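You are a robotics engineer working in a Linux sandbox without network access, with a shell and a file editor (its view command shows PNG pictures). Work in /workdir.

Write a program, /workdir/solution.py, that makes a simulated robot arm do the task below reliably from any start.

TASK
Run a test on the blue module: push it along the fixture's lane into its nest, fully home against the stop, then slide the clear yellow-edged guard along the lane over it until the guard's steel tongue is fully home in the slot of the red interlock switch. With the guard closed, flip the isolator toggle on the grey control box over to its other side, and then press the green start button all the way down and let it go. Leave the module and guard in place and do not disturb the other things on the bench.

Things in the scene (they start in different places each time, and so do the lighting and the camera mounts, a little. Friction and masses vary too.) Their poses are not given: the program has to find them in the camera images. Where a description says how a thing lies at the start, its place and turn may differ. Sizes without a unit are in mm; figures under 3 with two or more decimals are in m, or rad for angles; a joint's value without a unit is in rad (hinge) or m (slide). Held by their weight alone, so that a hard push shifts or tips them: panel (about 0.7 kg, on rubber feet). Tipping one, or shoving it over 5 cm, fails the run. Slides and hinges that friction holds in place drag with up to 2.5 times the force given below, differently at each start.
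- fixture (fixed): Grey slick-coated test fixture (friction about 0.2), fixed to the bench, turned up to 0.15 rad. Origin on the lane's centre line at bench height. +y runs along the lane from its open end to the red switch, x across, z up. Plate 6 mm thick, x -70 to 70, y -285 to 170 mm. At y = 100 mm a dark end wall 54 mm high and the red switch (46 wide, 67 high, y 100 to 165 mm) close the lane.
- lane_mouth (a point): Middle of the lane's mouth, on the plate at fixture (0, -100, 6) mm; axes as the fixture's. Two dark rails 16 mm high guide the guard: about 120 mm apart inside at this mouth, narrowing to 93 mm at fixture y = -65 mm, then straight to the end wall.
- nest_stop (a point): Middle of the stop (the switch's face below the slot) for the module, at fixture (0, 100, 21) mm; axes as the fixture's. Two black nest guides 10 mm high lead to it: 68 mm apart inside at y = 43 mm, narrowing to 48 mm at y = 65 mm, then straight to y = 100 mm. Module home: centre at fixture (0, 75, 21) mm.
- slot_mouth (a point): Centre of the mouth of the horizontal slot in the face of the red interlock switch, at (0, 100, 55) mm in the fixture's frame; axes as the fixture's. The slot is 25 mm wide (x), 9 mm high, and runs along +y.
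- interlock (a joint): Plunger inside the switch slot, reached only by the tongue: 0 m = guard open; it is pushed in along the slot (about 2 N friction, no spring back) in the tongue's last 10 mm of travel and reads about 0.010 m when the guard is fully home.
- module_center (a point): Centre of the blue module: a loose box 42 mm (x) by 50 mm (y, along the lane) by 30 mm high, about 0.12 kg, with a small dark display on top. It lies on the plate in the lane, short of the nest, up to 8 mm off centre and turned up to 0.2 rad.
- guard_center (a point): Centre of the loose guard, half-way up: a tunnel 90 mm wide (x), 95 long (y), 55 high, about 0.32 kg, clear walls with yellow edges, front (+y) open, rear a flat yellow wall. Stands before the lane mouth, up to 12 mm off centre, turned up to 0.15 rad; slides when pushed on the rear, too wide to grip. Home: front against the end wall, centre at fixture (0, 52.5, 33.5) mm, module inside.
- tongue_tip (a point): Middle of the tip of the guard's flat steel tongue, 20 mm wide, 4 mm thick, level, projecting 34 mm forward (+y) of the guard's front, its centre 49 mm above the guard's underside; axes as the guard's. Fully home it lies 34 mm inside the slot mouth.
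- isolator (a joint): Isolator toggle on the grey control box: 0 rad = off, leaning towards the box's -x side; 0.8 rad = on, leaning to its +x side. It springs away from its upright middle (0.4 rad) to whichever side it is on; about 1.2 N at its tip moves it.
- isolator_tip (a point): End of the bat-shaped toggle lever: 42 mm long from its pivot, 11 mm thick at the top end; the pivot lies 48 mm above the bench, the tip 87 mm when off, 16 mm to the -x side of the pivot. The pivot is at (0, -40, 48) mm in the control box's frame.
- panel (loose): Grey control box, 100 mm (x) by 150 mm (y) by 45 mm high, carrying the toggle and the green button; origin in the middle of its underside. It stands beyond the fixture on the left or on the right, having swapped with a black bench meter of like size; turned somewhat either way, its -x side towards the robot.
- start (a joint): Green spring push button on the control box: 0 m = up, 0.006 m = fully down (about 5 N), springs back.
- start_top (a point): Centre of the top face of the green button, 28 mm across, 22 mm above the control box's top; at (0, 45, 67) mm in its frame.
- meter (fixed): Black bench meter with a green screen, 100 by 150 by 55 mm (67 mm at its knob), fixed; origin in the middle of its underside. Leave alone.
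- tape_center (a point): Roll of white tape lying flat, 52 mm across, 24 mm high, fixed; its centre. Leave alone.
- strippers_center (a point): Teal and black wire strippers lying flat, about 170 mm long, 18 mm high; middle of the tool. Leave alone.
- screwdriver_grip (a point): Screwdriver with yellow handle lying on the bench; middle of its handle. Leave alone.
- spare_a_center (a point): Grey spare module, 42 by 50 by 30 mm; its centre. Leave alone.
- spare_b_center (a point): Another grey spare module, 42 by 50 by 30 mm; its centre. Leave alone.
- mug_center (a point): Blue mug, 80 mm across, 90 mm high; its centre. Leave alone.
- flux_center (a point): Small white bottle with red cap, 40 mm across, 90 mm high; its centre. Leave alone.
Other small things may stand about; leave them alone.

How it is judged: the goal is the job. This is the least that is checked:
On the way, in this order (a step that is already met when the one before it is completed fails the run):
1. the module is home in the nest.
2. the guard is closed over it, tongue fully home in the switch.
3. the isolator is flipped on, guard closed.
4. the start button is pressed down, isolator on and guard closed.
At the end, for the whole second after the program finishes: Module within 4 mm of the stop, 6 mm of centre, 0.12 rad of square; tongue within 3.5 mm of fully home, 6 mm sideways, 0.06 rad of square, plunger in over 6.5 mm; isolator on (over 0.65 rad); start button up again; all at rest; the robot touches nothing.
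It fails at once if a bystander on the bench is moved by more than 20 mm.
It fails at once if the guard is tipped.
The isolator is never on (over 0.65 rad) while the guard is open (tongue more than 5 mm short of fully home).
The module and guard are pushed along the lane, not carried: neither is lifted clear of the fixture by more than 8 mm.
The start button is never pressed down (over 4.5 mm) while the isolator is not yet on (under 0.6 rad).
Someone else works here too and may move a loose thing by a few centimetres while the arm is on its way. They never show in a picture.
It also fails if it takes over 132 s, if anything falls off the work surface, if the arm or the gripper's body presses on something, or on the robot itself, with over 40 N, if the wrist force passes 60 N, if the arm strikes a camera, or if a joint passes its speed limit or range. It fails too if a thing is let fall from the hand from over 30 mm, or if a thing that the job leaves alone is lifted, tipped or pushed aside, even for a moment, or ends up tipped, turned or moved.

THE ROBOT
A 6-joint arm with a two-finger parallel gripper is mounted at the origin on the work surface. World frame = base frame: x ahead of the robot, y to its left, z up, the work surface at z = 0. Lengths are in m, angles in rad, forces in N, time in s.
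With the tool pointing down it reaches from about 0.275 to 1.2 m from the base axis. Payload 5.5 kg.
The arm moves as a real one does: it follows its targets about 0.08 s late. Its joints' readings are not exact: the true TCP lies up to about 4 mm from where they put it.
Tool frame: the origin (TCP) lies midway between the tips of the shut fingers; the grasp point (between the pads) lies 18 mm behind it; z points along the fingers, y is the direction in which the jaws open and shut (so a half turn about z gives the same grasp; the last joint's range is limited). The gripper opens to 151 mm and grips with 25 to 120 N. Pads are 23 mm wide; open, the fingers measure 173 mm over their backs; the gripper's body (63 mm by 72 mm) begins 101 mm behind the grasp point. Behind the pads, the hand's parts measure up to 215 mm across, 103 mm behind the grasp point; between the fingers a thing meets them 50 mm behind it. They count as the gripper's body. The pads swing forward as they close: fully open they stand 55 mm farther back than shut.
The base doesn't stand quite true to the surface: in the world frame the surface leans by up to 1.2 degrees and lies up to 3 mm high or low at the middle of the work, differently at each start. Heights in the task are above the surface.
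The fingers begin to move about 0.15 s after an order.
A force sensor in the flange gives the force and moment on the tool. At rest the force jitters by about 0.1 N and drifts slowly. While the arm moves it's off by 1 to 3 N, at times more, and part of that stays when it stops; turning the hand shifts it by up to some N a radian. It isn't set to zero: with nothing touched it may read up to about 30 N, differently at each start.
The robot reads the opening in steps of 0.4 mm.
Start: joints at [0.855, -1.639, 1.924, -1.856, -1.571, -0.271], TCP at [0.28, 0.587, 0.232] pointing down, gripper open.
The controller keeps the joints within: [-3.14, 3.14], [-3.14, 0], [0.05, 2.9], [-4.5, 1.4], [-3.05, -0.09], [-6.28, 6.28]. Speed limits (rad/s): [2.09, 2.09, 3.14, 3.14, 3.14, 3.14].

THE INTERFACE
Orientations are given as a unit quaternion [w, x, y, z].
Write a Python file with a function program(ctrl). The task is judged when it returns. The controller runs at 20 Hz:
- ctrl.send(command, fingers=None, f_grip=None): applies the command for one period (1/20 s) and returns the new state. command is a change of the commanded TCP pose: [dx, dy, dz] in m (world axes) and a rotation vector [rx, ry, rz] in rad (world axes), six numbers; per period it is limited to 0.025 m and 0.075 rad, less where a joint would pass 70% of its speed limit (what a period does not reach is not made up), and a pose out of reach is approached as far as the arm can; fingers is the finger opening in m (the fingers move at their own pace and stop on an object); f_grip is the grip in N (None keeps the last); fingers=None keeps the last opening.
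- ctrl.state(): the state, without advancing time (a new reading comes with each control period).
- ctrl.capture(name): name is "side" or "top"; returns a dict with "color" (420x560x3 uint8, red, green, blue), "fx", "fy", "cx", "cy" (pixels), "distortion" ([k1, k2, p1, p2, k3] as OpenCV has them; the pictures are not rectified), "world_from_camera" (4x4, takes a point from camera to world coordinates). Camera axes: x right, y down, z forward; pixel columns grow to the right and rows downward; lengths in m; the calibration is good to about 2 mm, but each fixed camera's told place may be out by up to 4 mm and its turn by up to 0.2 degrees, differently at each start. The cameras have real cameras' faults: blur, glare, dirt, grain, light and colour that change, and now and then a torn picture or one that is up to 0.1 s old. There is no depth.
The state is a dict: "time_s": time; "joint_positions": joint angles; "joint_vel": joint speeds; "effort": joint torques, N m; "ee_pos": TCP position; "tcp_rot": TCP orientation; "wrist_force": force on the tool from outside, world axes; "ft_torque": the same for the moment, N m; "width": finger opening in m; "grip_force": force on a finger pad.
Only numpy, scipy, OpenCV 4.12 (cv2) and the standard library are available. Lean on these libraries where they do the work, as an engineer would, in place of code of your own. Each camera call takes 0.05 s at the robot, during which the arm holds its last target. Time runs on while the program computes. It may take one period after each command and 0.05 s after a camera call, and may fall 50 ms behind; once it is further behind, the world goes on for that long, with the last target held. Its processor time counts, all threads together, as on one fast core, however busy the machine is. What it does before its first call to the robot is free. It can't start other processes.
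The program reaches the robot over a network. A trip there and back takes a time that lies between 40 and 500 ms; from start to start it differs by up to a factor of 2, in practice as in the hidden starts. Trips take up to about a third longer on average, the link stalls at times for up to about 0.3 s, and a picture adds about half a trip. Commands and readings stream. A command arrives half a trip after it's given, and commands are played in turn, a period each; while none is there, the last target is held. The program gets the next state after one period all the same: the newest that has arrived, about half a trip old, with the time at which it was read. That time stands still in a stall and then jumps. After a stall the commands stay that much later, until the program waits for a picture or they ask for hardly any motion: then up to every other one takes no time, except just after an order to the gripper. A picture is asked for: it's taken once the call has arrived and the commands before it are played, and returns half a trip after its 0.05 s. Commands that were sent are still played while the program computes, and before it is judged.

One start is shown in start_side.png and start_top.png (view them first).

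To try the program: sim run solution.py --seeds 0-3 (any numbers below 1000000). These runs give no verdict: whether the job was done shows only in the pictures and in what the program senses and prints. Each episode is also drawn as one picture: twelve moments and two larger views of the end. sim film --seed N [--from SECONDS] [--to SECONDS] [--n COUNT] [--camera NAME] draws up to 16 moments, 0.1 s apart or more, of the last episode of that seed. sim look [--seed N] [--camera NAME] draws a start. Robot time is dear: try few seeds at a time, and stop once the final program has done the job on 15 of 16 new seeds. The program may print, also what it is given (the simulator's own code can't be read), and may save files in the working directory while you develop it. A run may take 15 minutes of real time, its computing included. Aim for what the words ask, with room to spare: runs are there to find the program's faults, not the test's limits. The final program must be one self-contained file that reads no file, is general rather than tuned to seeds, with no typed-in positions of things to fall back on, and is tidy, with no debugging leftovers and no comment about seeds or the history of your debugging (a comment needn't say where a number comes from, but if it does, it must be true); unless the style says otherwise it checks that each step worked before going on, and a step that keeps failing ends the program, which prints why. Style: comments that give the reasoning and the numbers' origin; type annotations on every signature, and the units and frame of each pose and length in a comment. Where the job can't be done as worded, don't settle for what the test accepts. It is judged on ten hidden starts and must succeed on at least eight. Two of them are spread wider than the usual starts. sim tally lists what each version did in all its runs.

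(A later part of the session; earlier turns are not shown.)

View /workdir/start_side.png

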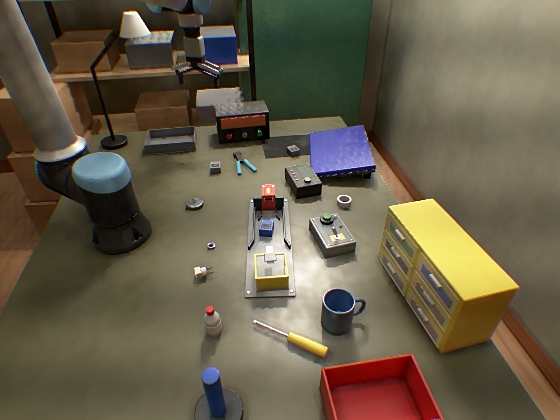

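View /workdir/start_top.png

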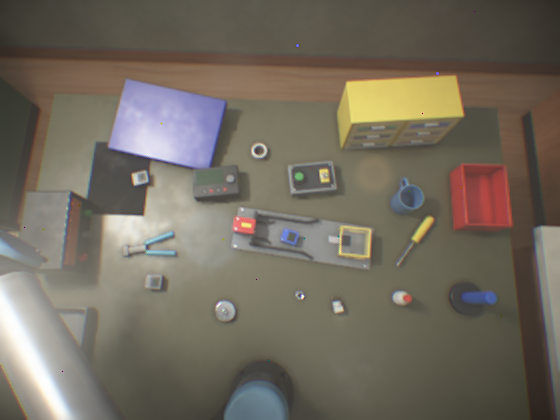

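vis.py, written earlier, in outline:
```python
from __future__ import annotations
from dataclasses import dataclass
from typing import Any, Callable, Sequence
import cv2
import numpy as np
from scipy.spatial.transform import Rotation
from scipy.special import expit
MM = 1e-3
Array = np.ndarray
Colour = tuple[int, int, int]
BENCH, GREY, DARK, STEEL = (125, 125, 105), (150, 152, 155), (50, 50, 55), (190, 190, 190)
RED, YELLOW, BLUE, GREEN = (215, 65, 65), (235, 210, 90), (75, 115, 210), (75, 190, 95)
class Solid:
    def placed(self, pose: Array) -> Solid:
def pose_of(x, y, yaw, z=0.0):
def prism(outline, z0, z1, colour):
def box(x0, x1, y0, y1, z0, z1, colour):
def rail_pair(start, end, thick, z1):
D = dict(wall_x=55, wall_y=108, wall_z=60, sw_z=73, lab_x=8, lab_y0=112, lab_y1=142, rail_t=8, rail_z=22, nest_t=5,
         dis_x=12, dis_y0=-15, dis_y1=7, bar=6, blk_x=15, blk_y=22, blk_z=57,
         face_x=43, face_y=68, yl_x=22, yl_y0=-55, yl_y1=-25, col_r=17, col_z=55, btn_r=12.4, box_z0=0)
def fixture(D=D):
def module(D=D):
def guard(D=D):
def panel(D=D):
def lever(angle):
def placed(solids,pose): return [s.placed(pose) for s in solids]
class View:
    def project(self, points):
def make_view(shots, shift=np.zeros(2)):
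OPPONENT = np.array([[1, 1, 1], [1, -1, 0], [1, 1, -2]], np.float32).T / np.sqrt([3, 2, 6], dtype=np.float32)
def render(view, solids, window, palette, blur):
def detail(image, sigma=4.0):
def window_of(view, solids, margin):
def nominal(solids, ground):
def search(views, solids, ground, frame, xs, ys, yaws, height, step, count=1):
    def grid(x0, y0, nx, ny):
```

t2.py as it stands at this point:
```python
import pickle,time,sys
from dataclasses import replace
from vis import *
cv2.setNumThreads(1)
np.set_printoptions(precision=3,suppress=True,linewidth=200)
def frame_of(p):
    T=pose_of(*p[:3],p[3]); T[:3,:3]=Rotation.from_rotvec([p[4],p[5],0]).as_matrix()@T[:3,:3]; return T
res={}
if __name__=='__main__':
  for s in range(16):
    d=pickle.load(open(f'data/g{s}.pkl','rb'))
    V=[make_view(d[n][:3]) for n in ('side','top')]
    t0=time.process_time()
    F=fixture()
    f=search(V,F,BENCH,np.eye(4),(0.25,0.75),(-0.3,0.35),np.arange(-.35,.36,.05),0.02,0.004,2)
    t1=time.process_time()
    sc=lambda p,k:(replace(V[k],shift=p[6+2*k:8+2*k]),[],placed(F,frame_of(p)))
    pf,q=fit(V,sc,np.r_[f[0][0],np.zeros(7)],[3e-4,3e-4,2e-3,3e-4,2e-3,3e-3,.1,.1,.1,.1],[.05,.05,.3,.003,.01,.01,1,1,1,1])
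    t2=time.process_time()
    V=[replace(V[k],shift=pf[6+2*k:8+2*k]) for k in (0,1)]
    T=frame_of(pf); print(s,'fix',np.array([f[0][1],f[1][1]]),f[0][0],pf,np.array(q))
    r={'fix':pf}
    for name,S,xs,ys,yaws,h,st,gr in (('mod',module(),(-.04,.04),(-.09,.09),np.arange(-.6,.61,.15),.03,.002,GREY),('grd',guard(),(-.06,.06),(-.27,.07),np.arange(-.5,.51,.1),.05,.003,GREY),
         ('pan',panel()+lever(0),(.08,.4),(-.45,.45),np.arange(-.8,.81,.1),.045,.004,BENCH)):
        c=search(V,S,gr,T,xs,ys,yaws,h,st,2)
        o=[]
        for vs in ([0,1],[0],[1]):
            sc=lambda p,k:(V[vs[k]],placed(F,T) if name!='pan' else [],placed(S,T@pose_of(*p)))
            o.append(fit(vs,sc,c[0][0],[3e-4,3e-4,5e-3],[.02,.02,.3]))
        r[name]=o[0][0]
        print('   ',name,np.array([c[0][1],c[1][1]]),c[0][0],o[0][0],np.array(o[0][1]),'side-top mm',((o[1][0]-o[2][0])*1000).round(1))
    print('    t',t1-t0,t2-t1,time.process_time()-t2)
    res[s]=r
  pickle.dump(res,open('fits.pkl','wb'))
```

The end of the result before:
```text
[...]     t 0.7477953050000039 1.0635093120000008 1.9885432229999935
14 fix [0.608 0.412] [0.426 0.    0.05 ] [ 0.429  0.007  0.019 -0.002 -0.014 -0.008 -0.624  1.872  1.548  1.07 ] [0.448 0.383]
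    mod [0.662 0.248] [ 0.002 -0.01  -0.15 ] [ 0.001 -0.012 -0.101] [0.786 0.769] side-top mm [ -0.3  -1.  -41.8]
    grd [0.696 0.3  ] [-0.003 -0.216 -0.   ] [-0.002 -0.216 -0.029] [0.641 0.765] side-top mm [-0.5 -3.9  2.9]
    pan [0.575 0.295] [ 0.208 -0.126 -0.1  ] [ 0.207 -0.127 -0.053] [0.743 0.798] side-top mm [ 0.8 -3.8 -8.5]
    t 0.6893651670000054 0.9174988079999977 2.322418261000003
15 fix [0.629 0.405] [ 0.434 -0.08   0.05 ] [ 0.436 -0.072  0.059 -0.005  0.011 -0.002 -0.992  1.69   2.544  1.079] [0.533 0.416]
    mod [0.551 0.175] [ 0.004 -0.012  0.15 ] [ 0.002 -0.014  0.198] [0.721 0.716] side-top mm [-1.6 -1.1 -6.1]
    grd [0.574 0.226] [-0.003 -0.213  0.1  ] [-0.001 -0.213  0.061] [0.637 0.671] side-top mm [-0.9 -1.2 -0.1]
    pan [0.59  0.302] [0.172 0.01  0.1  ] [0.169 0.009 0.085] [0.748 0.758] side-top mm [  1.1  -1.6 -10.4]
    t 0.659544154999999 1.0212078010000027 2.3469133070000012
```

```bash
cd /workdir; export OMP_NUM_THREADS=1 OPENBLAS_NUM_THREADS=1; sed -i 's/\[3e-4,3e-4,2e-3,3e-4,2e-3,3e-3,.1,.1,.1,.1\]/[3e-5,3e-5,2e-4,3e-5,2e-4,3e-4,.01,.01,.01,.01]/; s/\[3e-4,3e-4,5e-3\]/[3e-5,3e-5,5e-4]/' t2.py; python3 t2.py | grep fix
cat > t3.py <<'E'
from t2 import *
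res=pickle.load(open('fits.pkl','rb'))
# seed-averaged virtual views of each object
def avg(name,k,z,ext,sc):
    acc=[]
    for s in res:
        if s in(2,) and name=='pan': continue
        d=pickle.load(open(f'data/g{s}.pkl','rb')); pf=res[s]['fix']
        v=make_view(d[('side','top')[k]][:3],pf[6+2*k:8+2*k]); T=frame_of(pf)
        if name!='fix': T=T@pose_of(*res[s][name])
        gx,gy=np.meshgrid(np.arange(ext[0],ext[1],1/sc)*MM,np.arange(ext[3],ext[2],-1/sc)*MM)
        P=np.stack([gx,gy,gx*0+z*MM],-1)@T[:3,:3].T+T[:3,3]
        im=cv2.remap(v.image,v.project(P).astype(np.float32),None,cv2.INTER_CUBIC); acc.append(im/im.mean()*120)
    im=np.clip(np.mean(acc,0),0,255).astype(np.uint8)[...,::-1].copy()
    for x in range(-100,101,10):
        u=int((x-ext[0])*sc); cv2.line(im,(u,0),(u,14 if x%50==0 else 6),(255,0,255))
    for y in range(-300,301,10):
        u=int((ext[3]-y)*sc); cv2.line(im,(0,u),(14 if y%50==0 else 6,u),(255,0,255))
    return im
cv2.imwrite('pics/a.png',np.hstack([avg('fix',k,z,(-90,90,-300,250),2) for k in (0,1) for z in (6,22,73)]))
cv2.imwrite('pics/b.png',np.vstack([np.hstack([avg(n,k,z,(-70,70,-110,110),2.5) for n,z in (('mod',36),('grd',61),('pan',45),('pan',67))]) for k in (0,1)]))
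E
python3 t3.py
```

View /workdir/pics/a.png

View /workdir/pics/b.png

```text
0 fix [0.581 0.341] [ 0.494  0.096 -0.15 ] [ 0.496  0.098 -0.147  0.001  0.013  0.    -0.983  0.028  0.501 -0.654] [0.427 0.301]
1 fix [0.623 0.434] [0.47  0.072 0.15 ] [ 0.473  0.077  0.145 -0.005  0.009  0.008  0.115  1.008  0.471  0.901] [0.43  0.419]
2 fix [0.474 0.349] [ 0.426 -0.076 -0.1  ] [ 0.426 -0.073 -0.123 -0.004  0.002 -0.01  -0.608 -0.129  1.688 -0.28 ] [0.365 0.422]
3 fix [0.599 0.405] [ 0.49  -0.004  0.05 ] [ 0.49  -0.003  0.047 -0.002  0.    -0.018  0.286  0.98   0.636 -0.061] [0.433 0.421]
4 fix [0.694 0.412] [ 0.466  0.088 -0.   ] [ 0.466  0.089 -0.003 -0.     0.002  0.    -0.708 -0.205  0.901  0.389] [0.413 0.386]
5 fix [0.656 0.378] [ 0.482  0.032 -0.05 ] [ 0.486  0.036 -0.07  -0.004  0.011 -0.008 -1.009 -0.793  1.675  0.628] [0.502 0.465]
6 fix [0.619 0.386] [ 0.482  0.06  -0.05 ] [ 0.481  0.06  -0.037 -0.002  0.005  0.007  0.307 -0.749  1.172  0.648] [0.364 0.337]
7 fix [0.605 0.344] [ 0.506 -0.096  0.1  ] [ 0.508 -0.094  0.113 -0.001  0.012 -0.012 -0.228  0.039  1.495 -0.156] [0.468 0.427]
8 fix [0.671 0.399] [ 0.45  -0.048 -0.1  ] [ 0.452 -0.047 -0.123 -0.004  0.001 -0.01  -0.549  0.084  0.207 -0.156] [0.551 0.373]
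9 fix [0.416 0.233] [0.498 0.028 0.1  ] [ 0.498  0.03   0.081 -0.003 -0.001  0.003 -1.65   0.036  0.641 -1.269] [0.348 0.487]
10 fix [0.574 0.394] [ 0.434  0.008 -0.15 ] [ 0.435  0.009 -0.146 -0.     0.01   0.01  -1.353 -0.997  1.404  0.354] [0.356 0.415]
11 fix [0.695 0.403] [ 0.474 -0.02   0.15 ] [ 0.476 -0.018  0.144 -0.003 -0.002 -0.007 -0.313 -0.027  0.803  1.171] [0.512 0.482]
12 fix [0.601 0.342] [ 0.446 -0.04  -0.1  ] [ 0.45  -0.035 -0.096 -0.004 -0.013 -0.013 -2.325  0.457  2.265  0.192] [0.487 0.476]
13 fix [0.482 0.311] [ 0.458 -0.08  -0.05 ] [ 0.46  -0.077 -0.073 -0.001  0.002  0.006 -1.192  0.018  1.05  -0.373] [0.397 0.416]
14 fix [0.608 0.412] [0.426 0.    0.05 ] [ 0.427  0.005  0.02  -0.003 -0.016 -0.006 -0.022  1.288  1.097  0.25 ] [0.449 0.38 ]
15 fix [0.629 0.405] [ 0.434 -0.08   0.05 ] [ 0.434 -0.076  0.06  -0.006  0.006 -0.    -0.294  0.545  1.393  0.059] [0.534 0.414]
```

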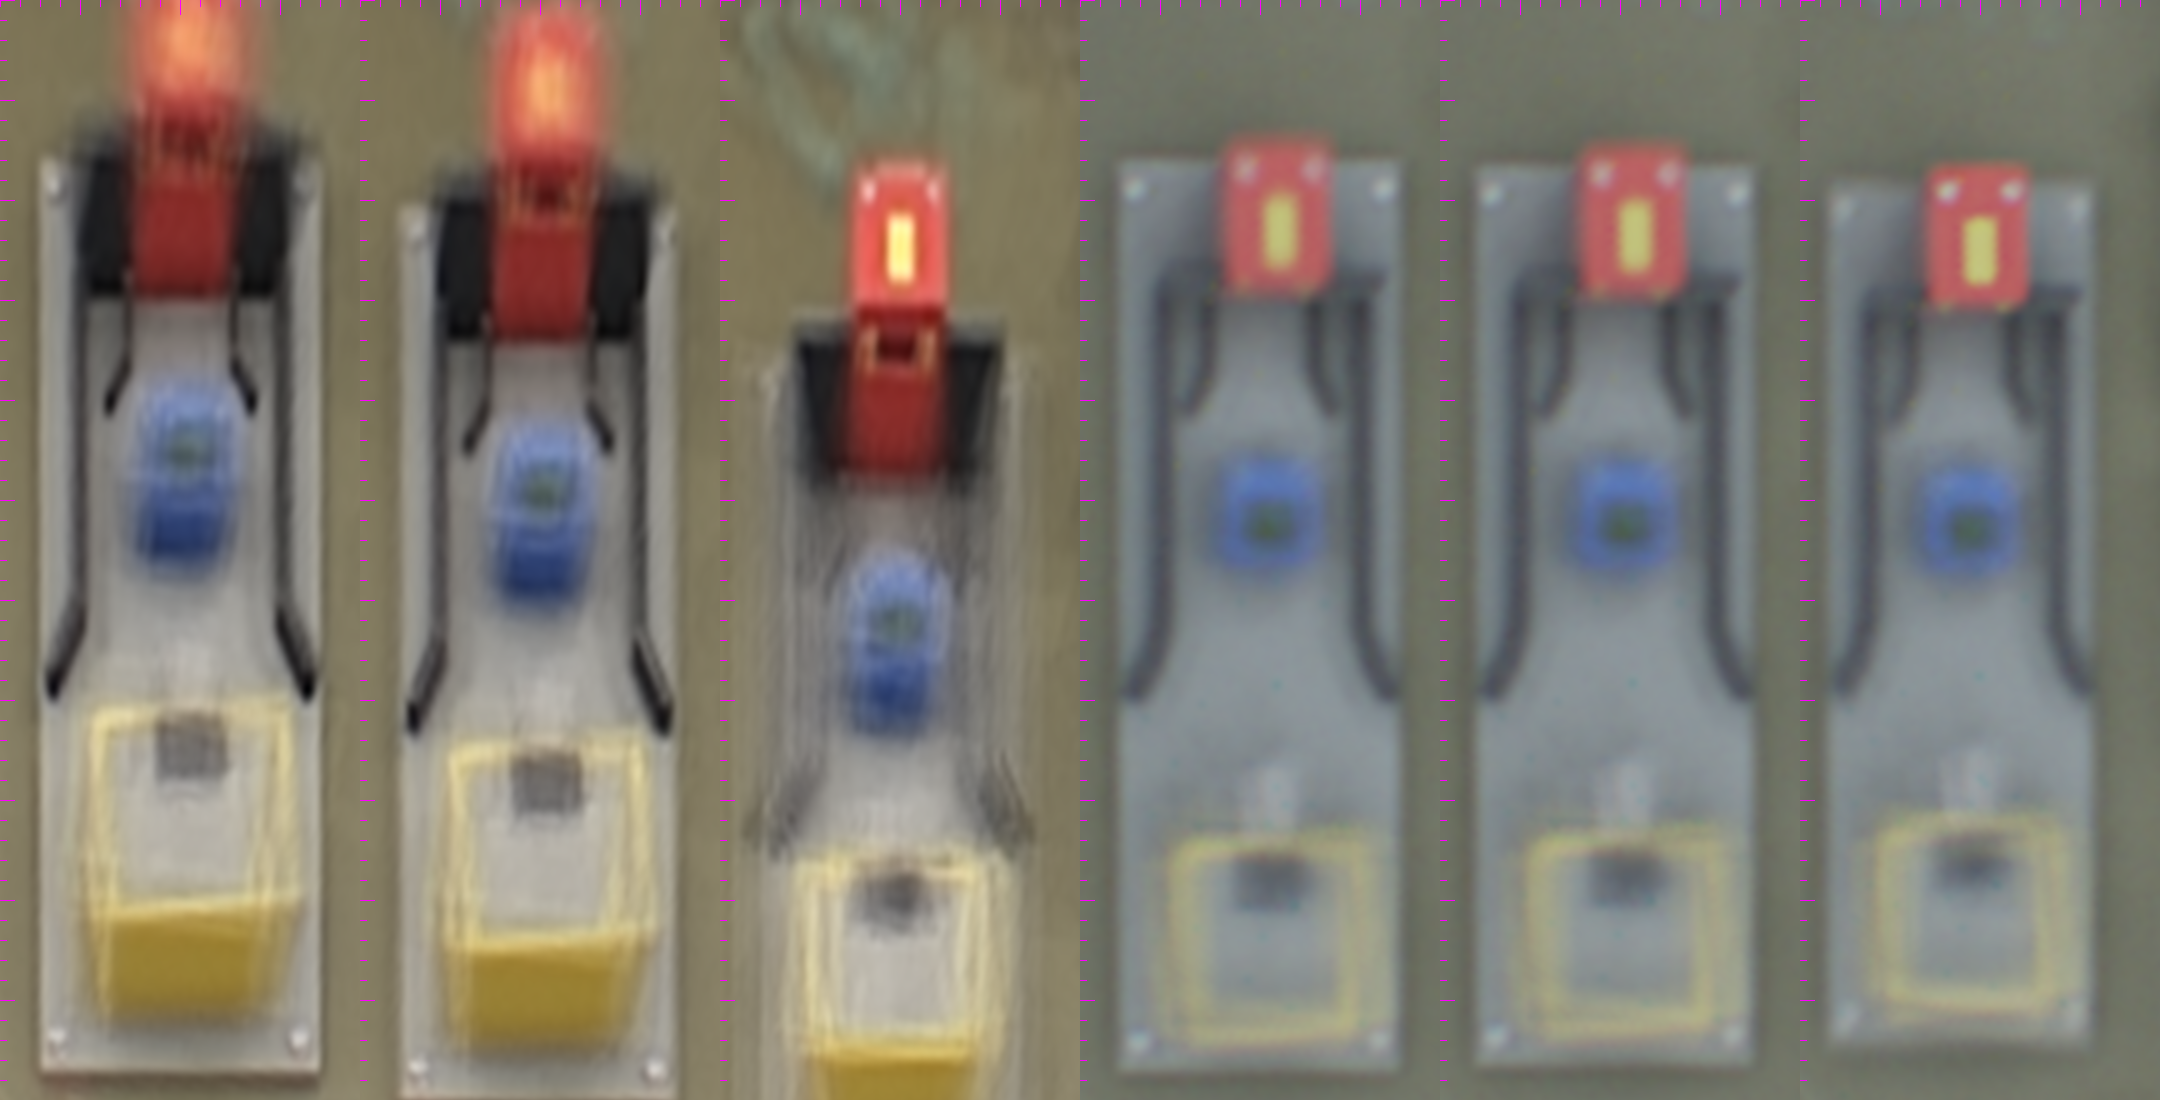

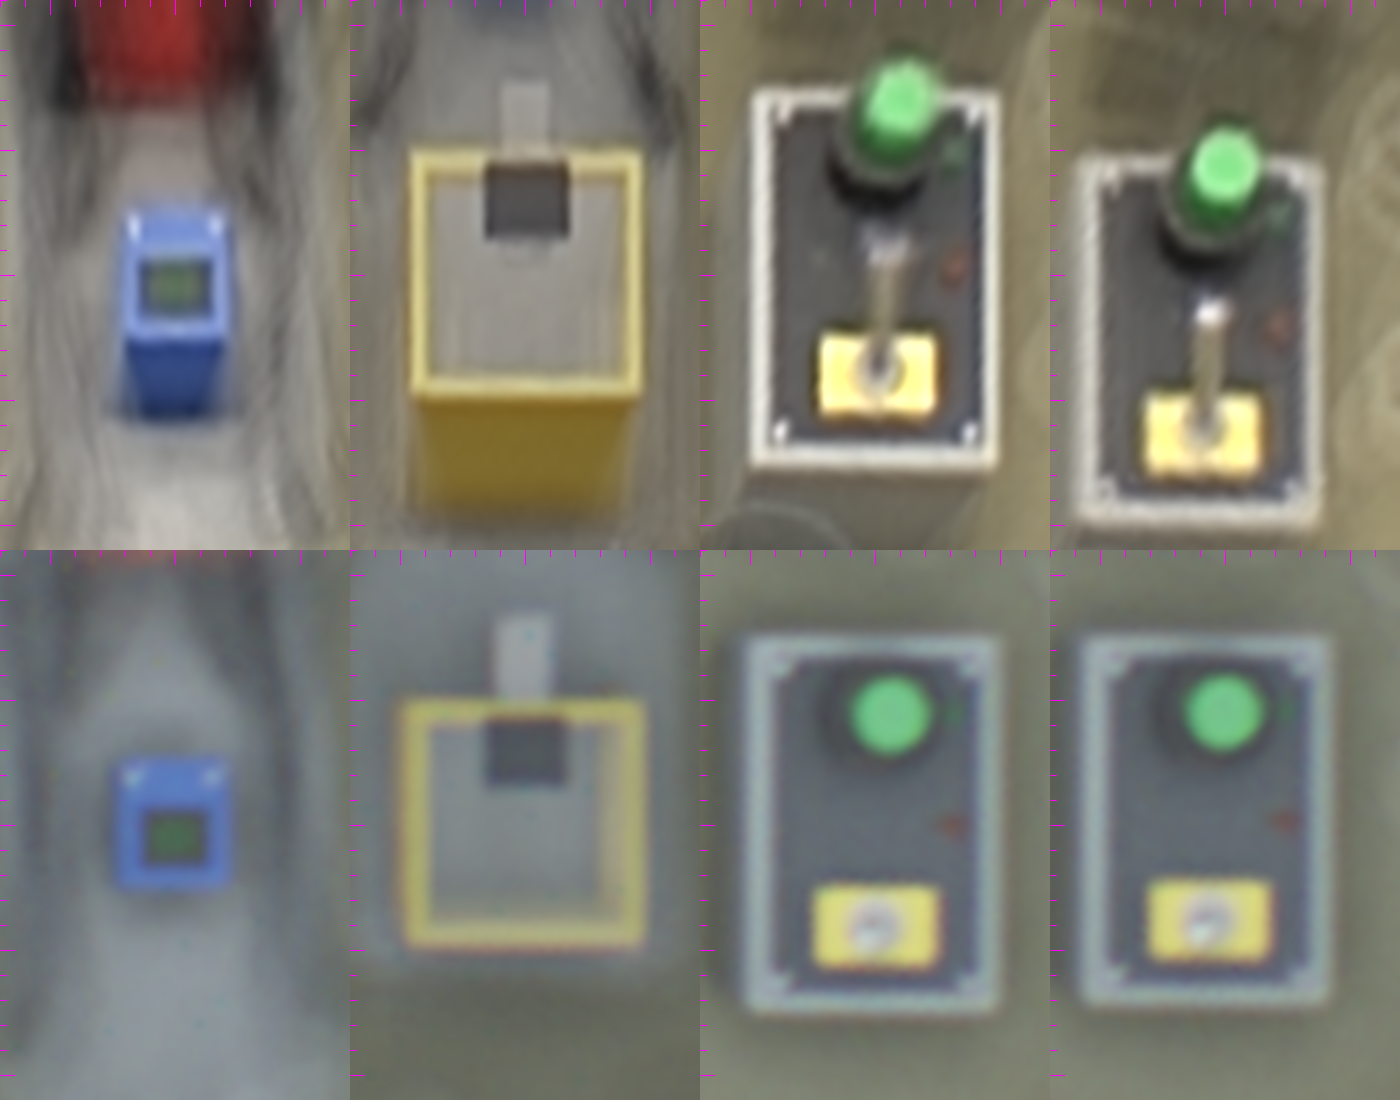

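```bash
cd /workdir; cat > exp1.py <<'E'
import numpy as np, pickle
def program(ctrl):
    log=[]; shots=[]
    s=ctrl.state(); cmd=np.r_[s['ee_pos'],-0.445]
    def step(d,f=None):
        nonlocal cmd
        s=ctrl.send([*d[:3],0,0,d[3]],fingers=f); cmd=cmd+d; log.append((cmd.copy(),s)); return s
    def move(t,T,f=None):
        a=cmd.copy(); n=int(T*20)
        for i in range(1,n+1):
            u=i/n; u=u*u*(3-2*u); step(a+(np.array(t)-a)*u-cmd,f)
    def wait(T,f=None):
        for i in range(int(T*20)): step(np.zeros(4),f)
    move([0.45,0.1,0.3,0],2,0.0); move([0.42,-0.62,0.42,0],3)
    wait(.5); shots.append((ctrl.capture('side'),ctrl.state()))
    wait(1,0.016); shots.append((ctrl.capture('side'),ctrl.state()))
    wait(1.5,0.05); shots.append((ctrl.capture('side'),ctrl.state()))
    move([0.42,-0.62,0.42,1.57],2,0.0); wait(.5); shots.append((ctrl.capture('side'),ctrl.state()))
    move([0.5,0.04,0.2,-0.147],3,0.016)
    move([0.496-0.06*0.146,0.098-0.06,0.08,-0.147],1.2); wait(.5)
    shots.append((ctrl.capture('side'),ctrl.state())); shots.append((ctrl.capture('top'),ctrl.state()))
    move([*cmd[:2],0.02,-0.147],1.2); wait(1)
    f0=ctrl.state()['wrist_force']; k0=len(log)
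    for i in range(200):
        s=step(np.array([0,0,-0.0002,0]))
        if s['wrist_force'][2]-f0[2]>3: break
    wait(1.0); move([*cmd[:2],0.03,-0.147],1.0); wait(1)
    for c,s in log[k0:]: print(round(s['time_s'],2),(c[2]*1000).round(2),(s['ee_pos']*1000).round(2),(s['wrist_force']-f0).round(2))
    pickle.dump((log,shots),open('/workdir/data/e1.pkl','wb'))
E
sim run exp1.py --seeds 0 | tail -130; python3 - <<'E'
import pickle,cv2,numpy as np
from vis import *
log,shots=pickle.load(open('data/e1.pkl','rb'))
t=[]
for c,s in shots:
    v=make_view([c]); u,w=v.project(s['ee_pos'][None])[0]; print(s['ee_pos'],s['width'],u,w)
    im=cv2.getRectSubPix(c['color'],(130,170),(u,w-45))[...,::-1]
    im=cv2.resize(im,None,fx=4,fy=4,interpolation=cv2.INTER_CUBIC)
    for dz in (0,.036,.068):
      for dx in (-.02,-.01,0,.01,.02):
        p=(v.project((s['ee_pos']+[dx,0,dz])[None])[0]-[u,w-45]+[65,85])*4
        cv2.circle(im,tuple(p.astype(int)),1,(0,0,255),-1)
    t.append(im)
cv2.imwrite('pics/a.png',np.vstack([np.hstack(t[:3]),np.hstack(t[3:])]))
E
```

View /workdir/pics/a.png

```text
seed 0: stopped at 23.47 s: the force at the wrist passed 60 N (23.47 s)
  peaks (forces smoothed over 0.04 s; joint_speed as a share of its limit): {'wrist_N': 60.02, 'joint_speed': 0.43}
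seed 0 drawn, picture: /workdir/pics/film_17_0.png
1 run
Traceback (most recent call last):
  File "<stdin>", line 3, in <module>
FileNotFoundError: [Errno 2] No such file or directory: 'data/e1.pkl'
```

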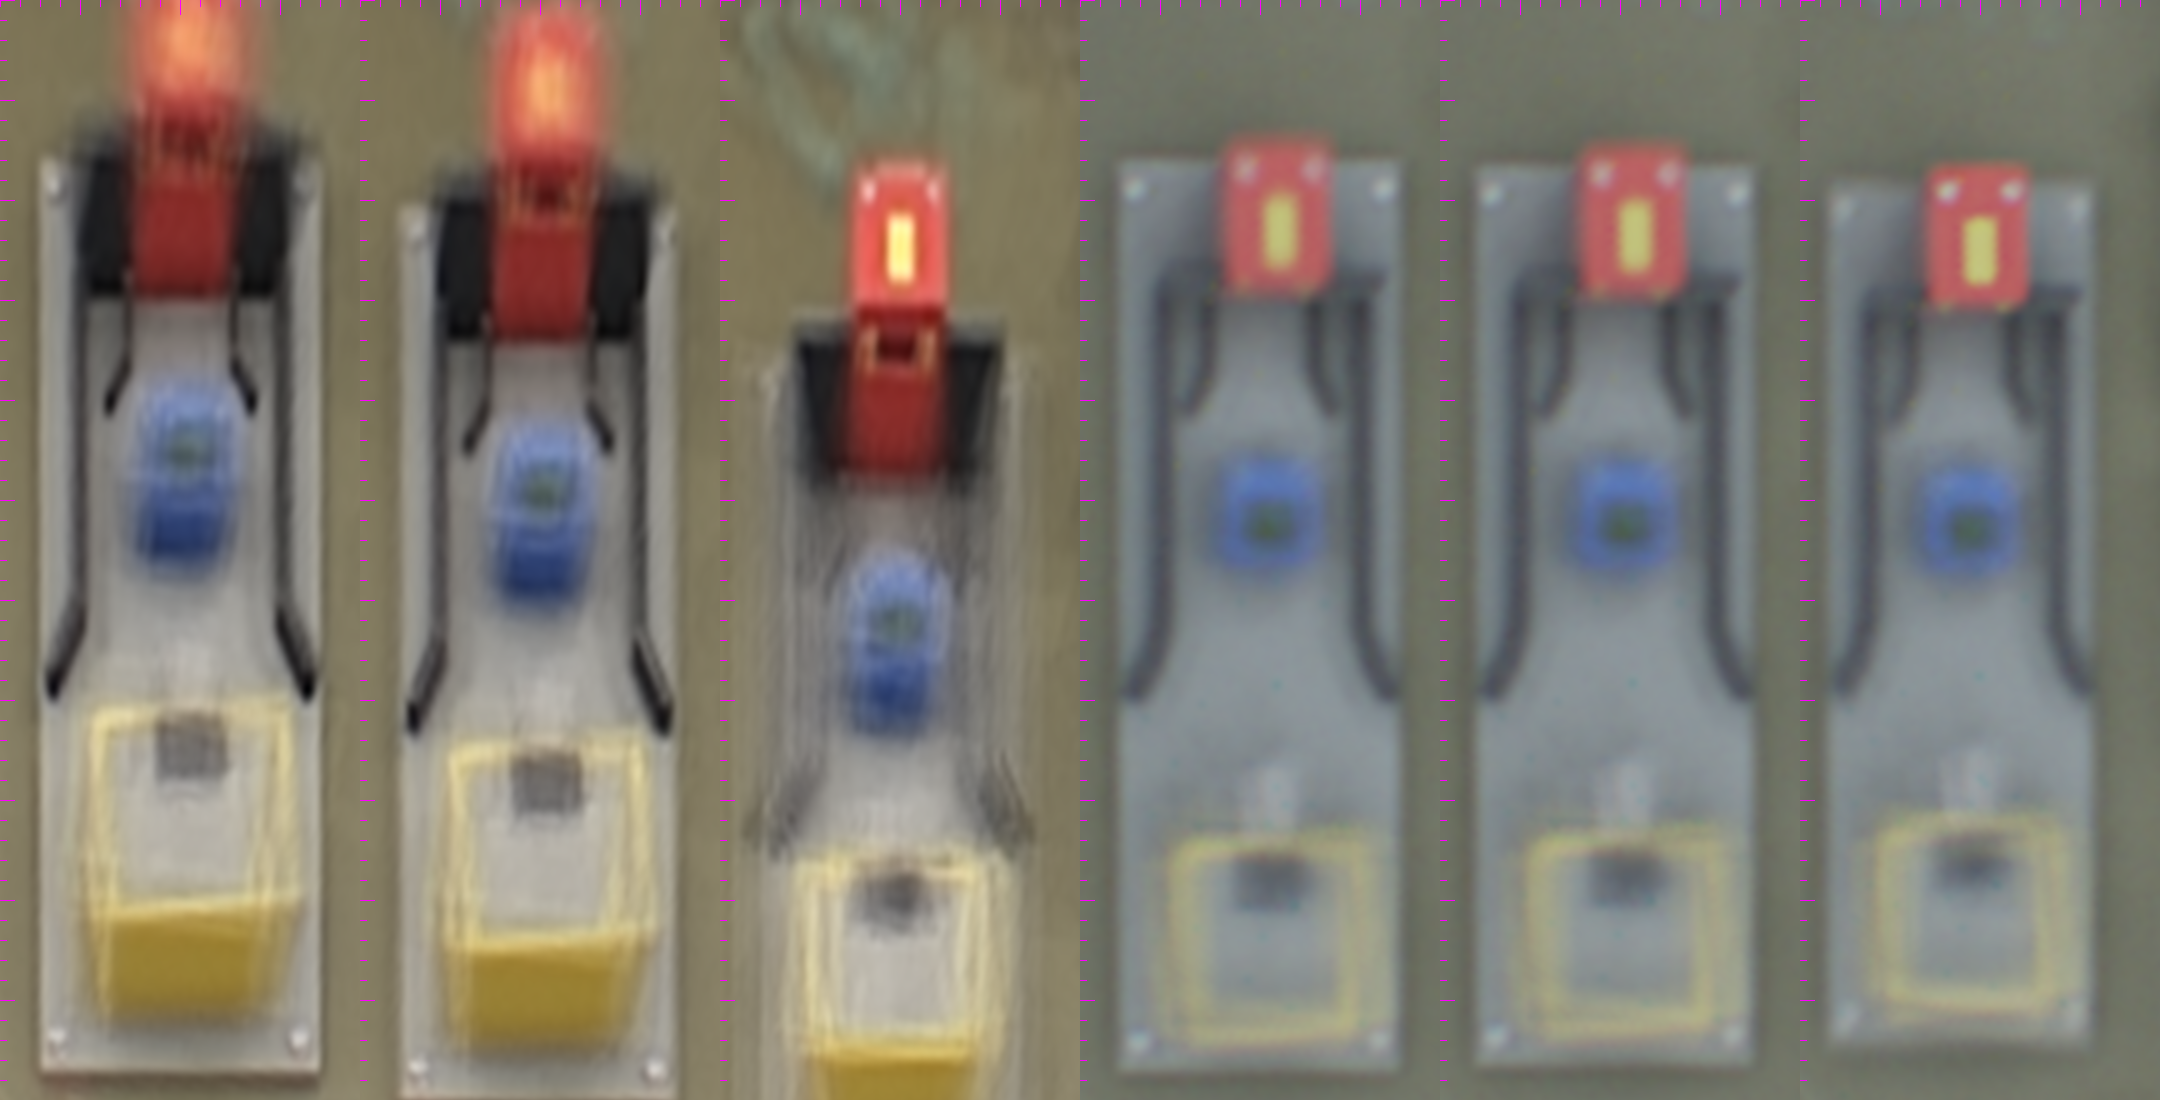

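View /workdir/pics/film_17_0.png

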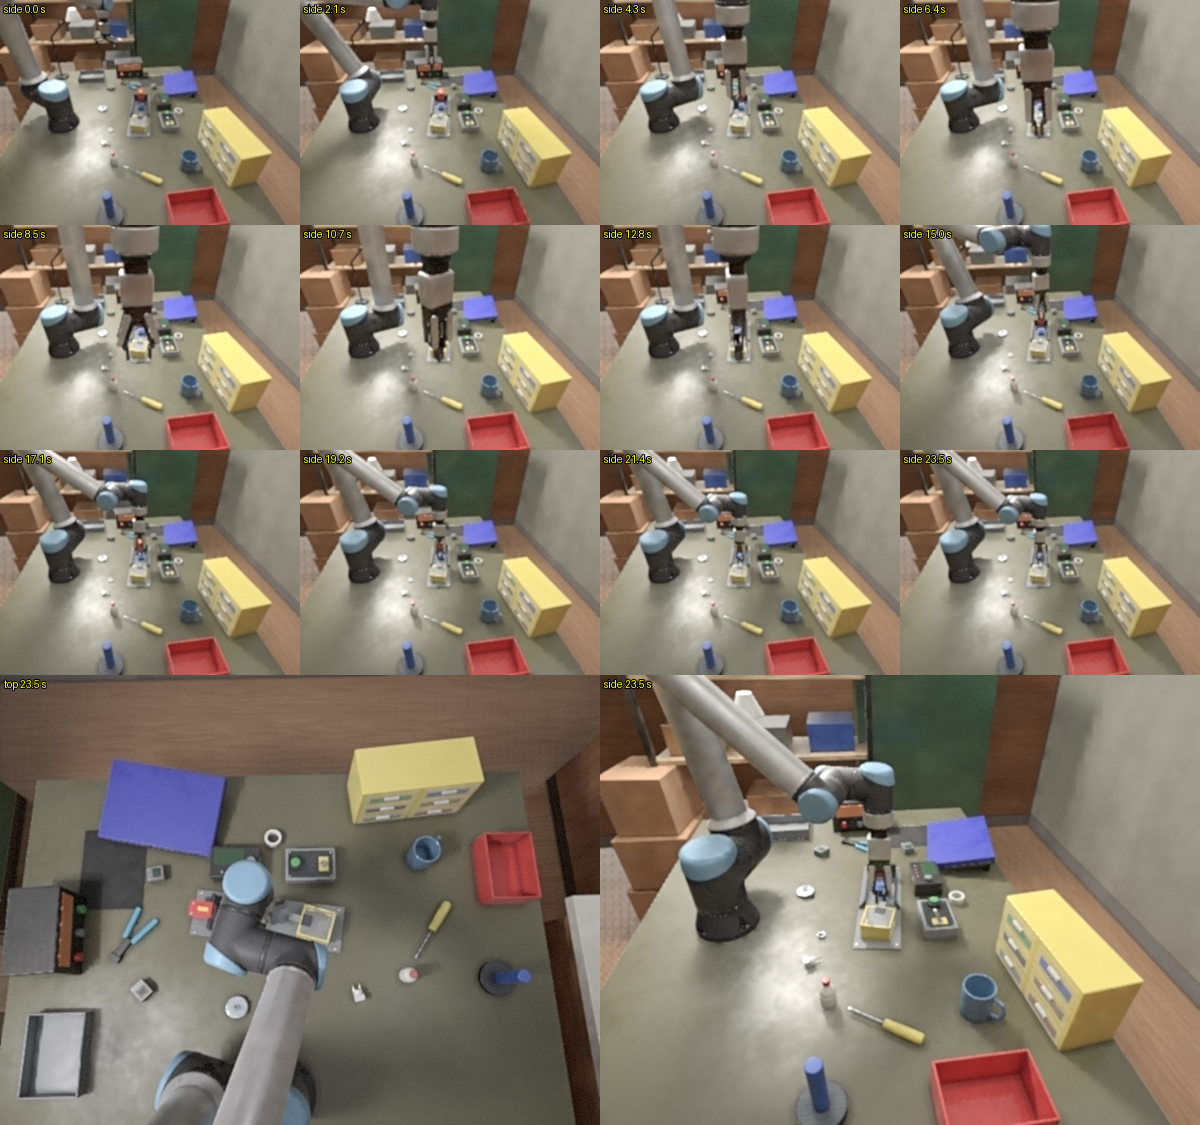

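```bash
cd /workdir; python3 - <<'E'
s=open('exp1.py').read()
a=s.index("    move([*cmd[:2],0.02,")
s=s[:a]+'''    pickle.dump((log,shots),open('/workdir/data/e1.pkl','wb'))
    def creep(d,v,thr,n):
        wait(1); f0=ctrl.state()['wrist_force']; k0=len(log); d=np.array(d); c0=cmd[:3].copy(); p0=ctrl.state()['ee_pos']
        for i in range(n):
            s=step(np.r_[d*v/20,0])
            if -(s['wrist_force']-f0)@d>thr: break
        k1=len(log); wait(1.0); move([*(cmd[:3]-d*.003),cmd[3]],.5); wait(.6)
        print('creep',d,c0)
        for j,(c,s) in enumerate(log[k0:]):
            if (j%10==0 or k1-14<j+k0<k1+16): print(round(s['time_s'],2),((c[:3]-c0)@d*1000).round(2),((s['ee_pos']-p0)@d*1000).round(2),(s['wrist_force']-f0).round(2))
    move([*cmd[:2],0.013,-0.147],1.5)
    creep([0,0,-1.],0.001,2,300)
    move([*cmd[:2],cmd[2]+.010,-0.147],.7)
    d=np.array([np.sin(.147),np.cos(.147),0]); o=np.array([0.496,0.098,0])
    tgt=lambda x,y:[*(o+d*y+np.array([d[1],-d[0],0])*x)[:2],cmd[2],-.147]
    move(tgt(.003,-.045),1); move(tgt(0,.028),3)
    creep(d,0.002,3,300)
    move([*cmd[:2],0.15,-0.147],1.5)
    pickle.dump((log,shots),open('/workdir/data/e1.pkl','wb'))
'''
open('exp1.py','w').write(s)
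E
sim run exp1.py --seeds 0 ; python3 - <<'E'
import pickle,cv2,numpy as np
from vis import *
log,shots=pickle.load(open('data/e1.pkl','rb'))
t=[]
for c,s in shots:
    v=make_view([c]); u,w=v.project(s['ee_pos'][None])[0]; print(s['ee_pos'],s['width'],u,w)
    im=cv2.getRectSubPix(c['color'],(130,170),(u,w-45))[...,::-1]
    im=cv2.resize(im,None,fx=4,fy=4,interpolation=cv2.INTER_CUBIC)
    for dz in (0,.036,.068):
      for dx in (-.02,-.01,0,.01,.02):
        p=(v.project((s['ee_pos']+[dx,0,dz])[None])[0]-[u,w-45]+[65,85])*4
        cv2.circle(im,tuple(p.astype(int)),1,(0,0,255),-1)
    t.append(im)
cv2.imwrite('pics/c.png',np.vstack([np.hstack(t[:3]),np.hstack(t[3:])]))
E
```

View /workdir/pics/c.png

```text
seed 0: ran (38.47 s)
  peaks (forces smoothed over 0.04 s; joint_speed as a share of its limit): {'wrist_N': 13.22, 'joint_speed': 0.43}
  printed:
    creep [ 0.  0. -1.] [0.48724 0.038   0.013  ]
    20.82 0.05 0.01 [ 0.06 -0.18  0.14]
    21.33 0.55 0.14 [0.46 0.06 0.02]
    21.81 1.05 0.62 [ 0.05  0.17 -0.03]
    21.98 1.2 0.8 [0.04 0.23 0.2 ]
    22.03 1.25 0.85 [0.28 0.27 0.31]
    22.07 1.3 0.89 [0.04 0.14 0.01]
    22.13 1.35 0.94 [0.09 0.15 0.15]
    22.18 1.4 1.0 [ 0.06  0.31 -0.13]
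    22.23 1.45 1.03 [ 0.05  0.26 -0.06]
    22.28 1.5 1.1 [ 0.25  0.16 -0.02]
    22.33 1.55 1.15 [0.15 0.34 0.14]
    22.38 1.6 1.19 [0.36 0.32 0.1 ]
    22.43 1.65 1.24 [0.41 0.3  0.31]
    22.45 1.7 1.25 [0.13 0.25 0.16]
    22.52 1.75 1.34 [-0.03  0.25  0.63]
    22.57 1.8 1.36 [-0.58  0.22  2.32]
    22.62 1.8 1.37 [-1.43  0.49  3.93]
    22.68 1.8 1.39 [-1.79  0.19  4.85]
    22.73 1.8 1.41 [-2.73  1.09  6.63]
    22.78 1.8 1.41 [-2.95  0.79  7.76]
    22.82 1.8 1.41 [-2.69  1.21  8.11]
    22.86 1.8 1.42 [-3.71  1.19 10.04]
    22.92 1.8 1.43 [-4.36  1.16 11.45]
    22.98 1.8 1.44 [-4.18  1.46 11.84]
    23.02 1.8 1.44 [-4.79  1.22 12.7 ]
    23.06 1.8 1.44 [-4.89  1.11 12.25]
    23.13 1.8 1.44 [-4.61  1.15 12.35]
    23.18 1.8 1.44 [-4.97  1.17 12.38]
    23.23 1.8 1.44 [-4.73  1.05 12.46]
    23.28 1.8 1.44 [-4.76  1.07 12.34]
    23.31 1.8 1.43 [-4.73  1.42 12.24]
    23.38 1.8 1.45 [-4.79  1.37 12.08]
    23.82 0.3 1.43 [-4.89  1.16 12.12]
    24.31 -1.2 -0.23 [ 0.11 -0.22 -0.07]
    creep [0.14647115 0.98921494 0.        ] [0.50010119 0.12569802 0.0242    ]
    30.43 0.1 -0.01 [ 0.13  0.16 -0.44]
    30.93 1.1 0.29 [ 0.07 -0.13 -0.05]
    31.43 2.1 1.27 [ 0.24 -0.38 -0.19]
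    31.93 3.1 2.26 [ 0.07 -0.08 -0.45]
    32.43 4.1 3.27 [ 0.28 -0.31 -0.1 ]
    32.62 4.5 3.63 [ 0.31 -0.51  0.01]
    32.67 4.6 3.75 [ 0.3  -0.38  0.05]
    32.73 4.7 3.85 [ 0.29 -0.3   0.37]
    32.78 4.8 3.96 [ 0.1  -0.48  0.37]
    32.83 4.9 4.05 [ 0.19 -0.42  0.34]
    32.88 5.0 4.16 [ 0.31 -0.42  0.27]
    32.91 5.1 4.21 [ 0.08 -0.3   0.08]
    32.98 5.2 4.34 [-0.03 -0.21  0.33]
    33.02 5.3 4.43 [-0.19 -0.29  0.17]
    33.08 5.4 4.53 [ 0.14 -1.48  0.41]
    33.12 5.5 4.56 [-0.17 -1.86  0.36]
    33.18 5.6 4.6 [-0.04 -2.78  0.62]
    33.23 5.7 4.63 [ 0.01 -3.68  0.56]
    33.28 5.7 4.67 [-0.41 -4.77  0.63]
    33.32 5.7 4.69 [-0.36 -5.58  0.98]
    33.38 5.7 4.72 [-0.45 -6.17  0.97]
    33.41 5.7 4.74 [-0.37 -6.92  0.84]
    33.48 5.7 4.79 [-0.79 -8.    1.19]
    33.52 5.7 4.81 [-0.89 -8.88  1.04]
    33.58 5.7 4.84 [-1.33 -9.91  1.67]
    33.62 5.7 4.85 [ -1.48 -10.08   1.44]
    33.66 5.7 4.86 [ -1.47 -10.65   1.37]
    33.73 5.7 4.86 [ -1.38 -10.53   1.85]
    33.77 5.7 4.86 [ -1.11 -10.59   1.56]
    33.83 5.7 4.86 [ -1.15 -10.59   1.39]
    33.88 5.7 4.85 [ -1.3  -10.66   1.29]
    33.92 5.7 4.86 [ -1.44 -10.89   1.57]
    33.98 5.7 4.86 [ -1.26 -10.79   1.34]
    34.02 5.7 4.85 [ -1.53 -10.71   1.37]
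    34.42 4.64 4.86 [ -1.23 -10.67   1.45]
    34.92 2.7 3.92 [ 0.77  0.23 -0.28]
seed 0 drawn, picture: /workdir/pics/film_18_0.png
1 run
[ 0.41999131 -0.62000265  0.42000249] -0.0 261.69264082403197 247.70849274552285
[ 0.42000732 -0.61998587  0.41999922] 0.01584 261.7023509801228 247.7017576734875
[ 0.42000764 -0.61998997  0.42000828] 0.05004 261.7026717401172 247.6989297042787
[ 0.41999683 -0.61999449  0.42000282] 0.0 261.695801227886 247.70437832631654
[0.48724108 0.03800744 0.08000186] 0.01584 264.9687828519457 195.04119949122224
[0.48723934 0.03801768 0.080002  ] 0.01584 246.18382175449867 225.7342938508258
```

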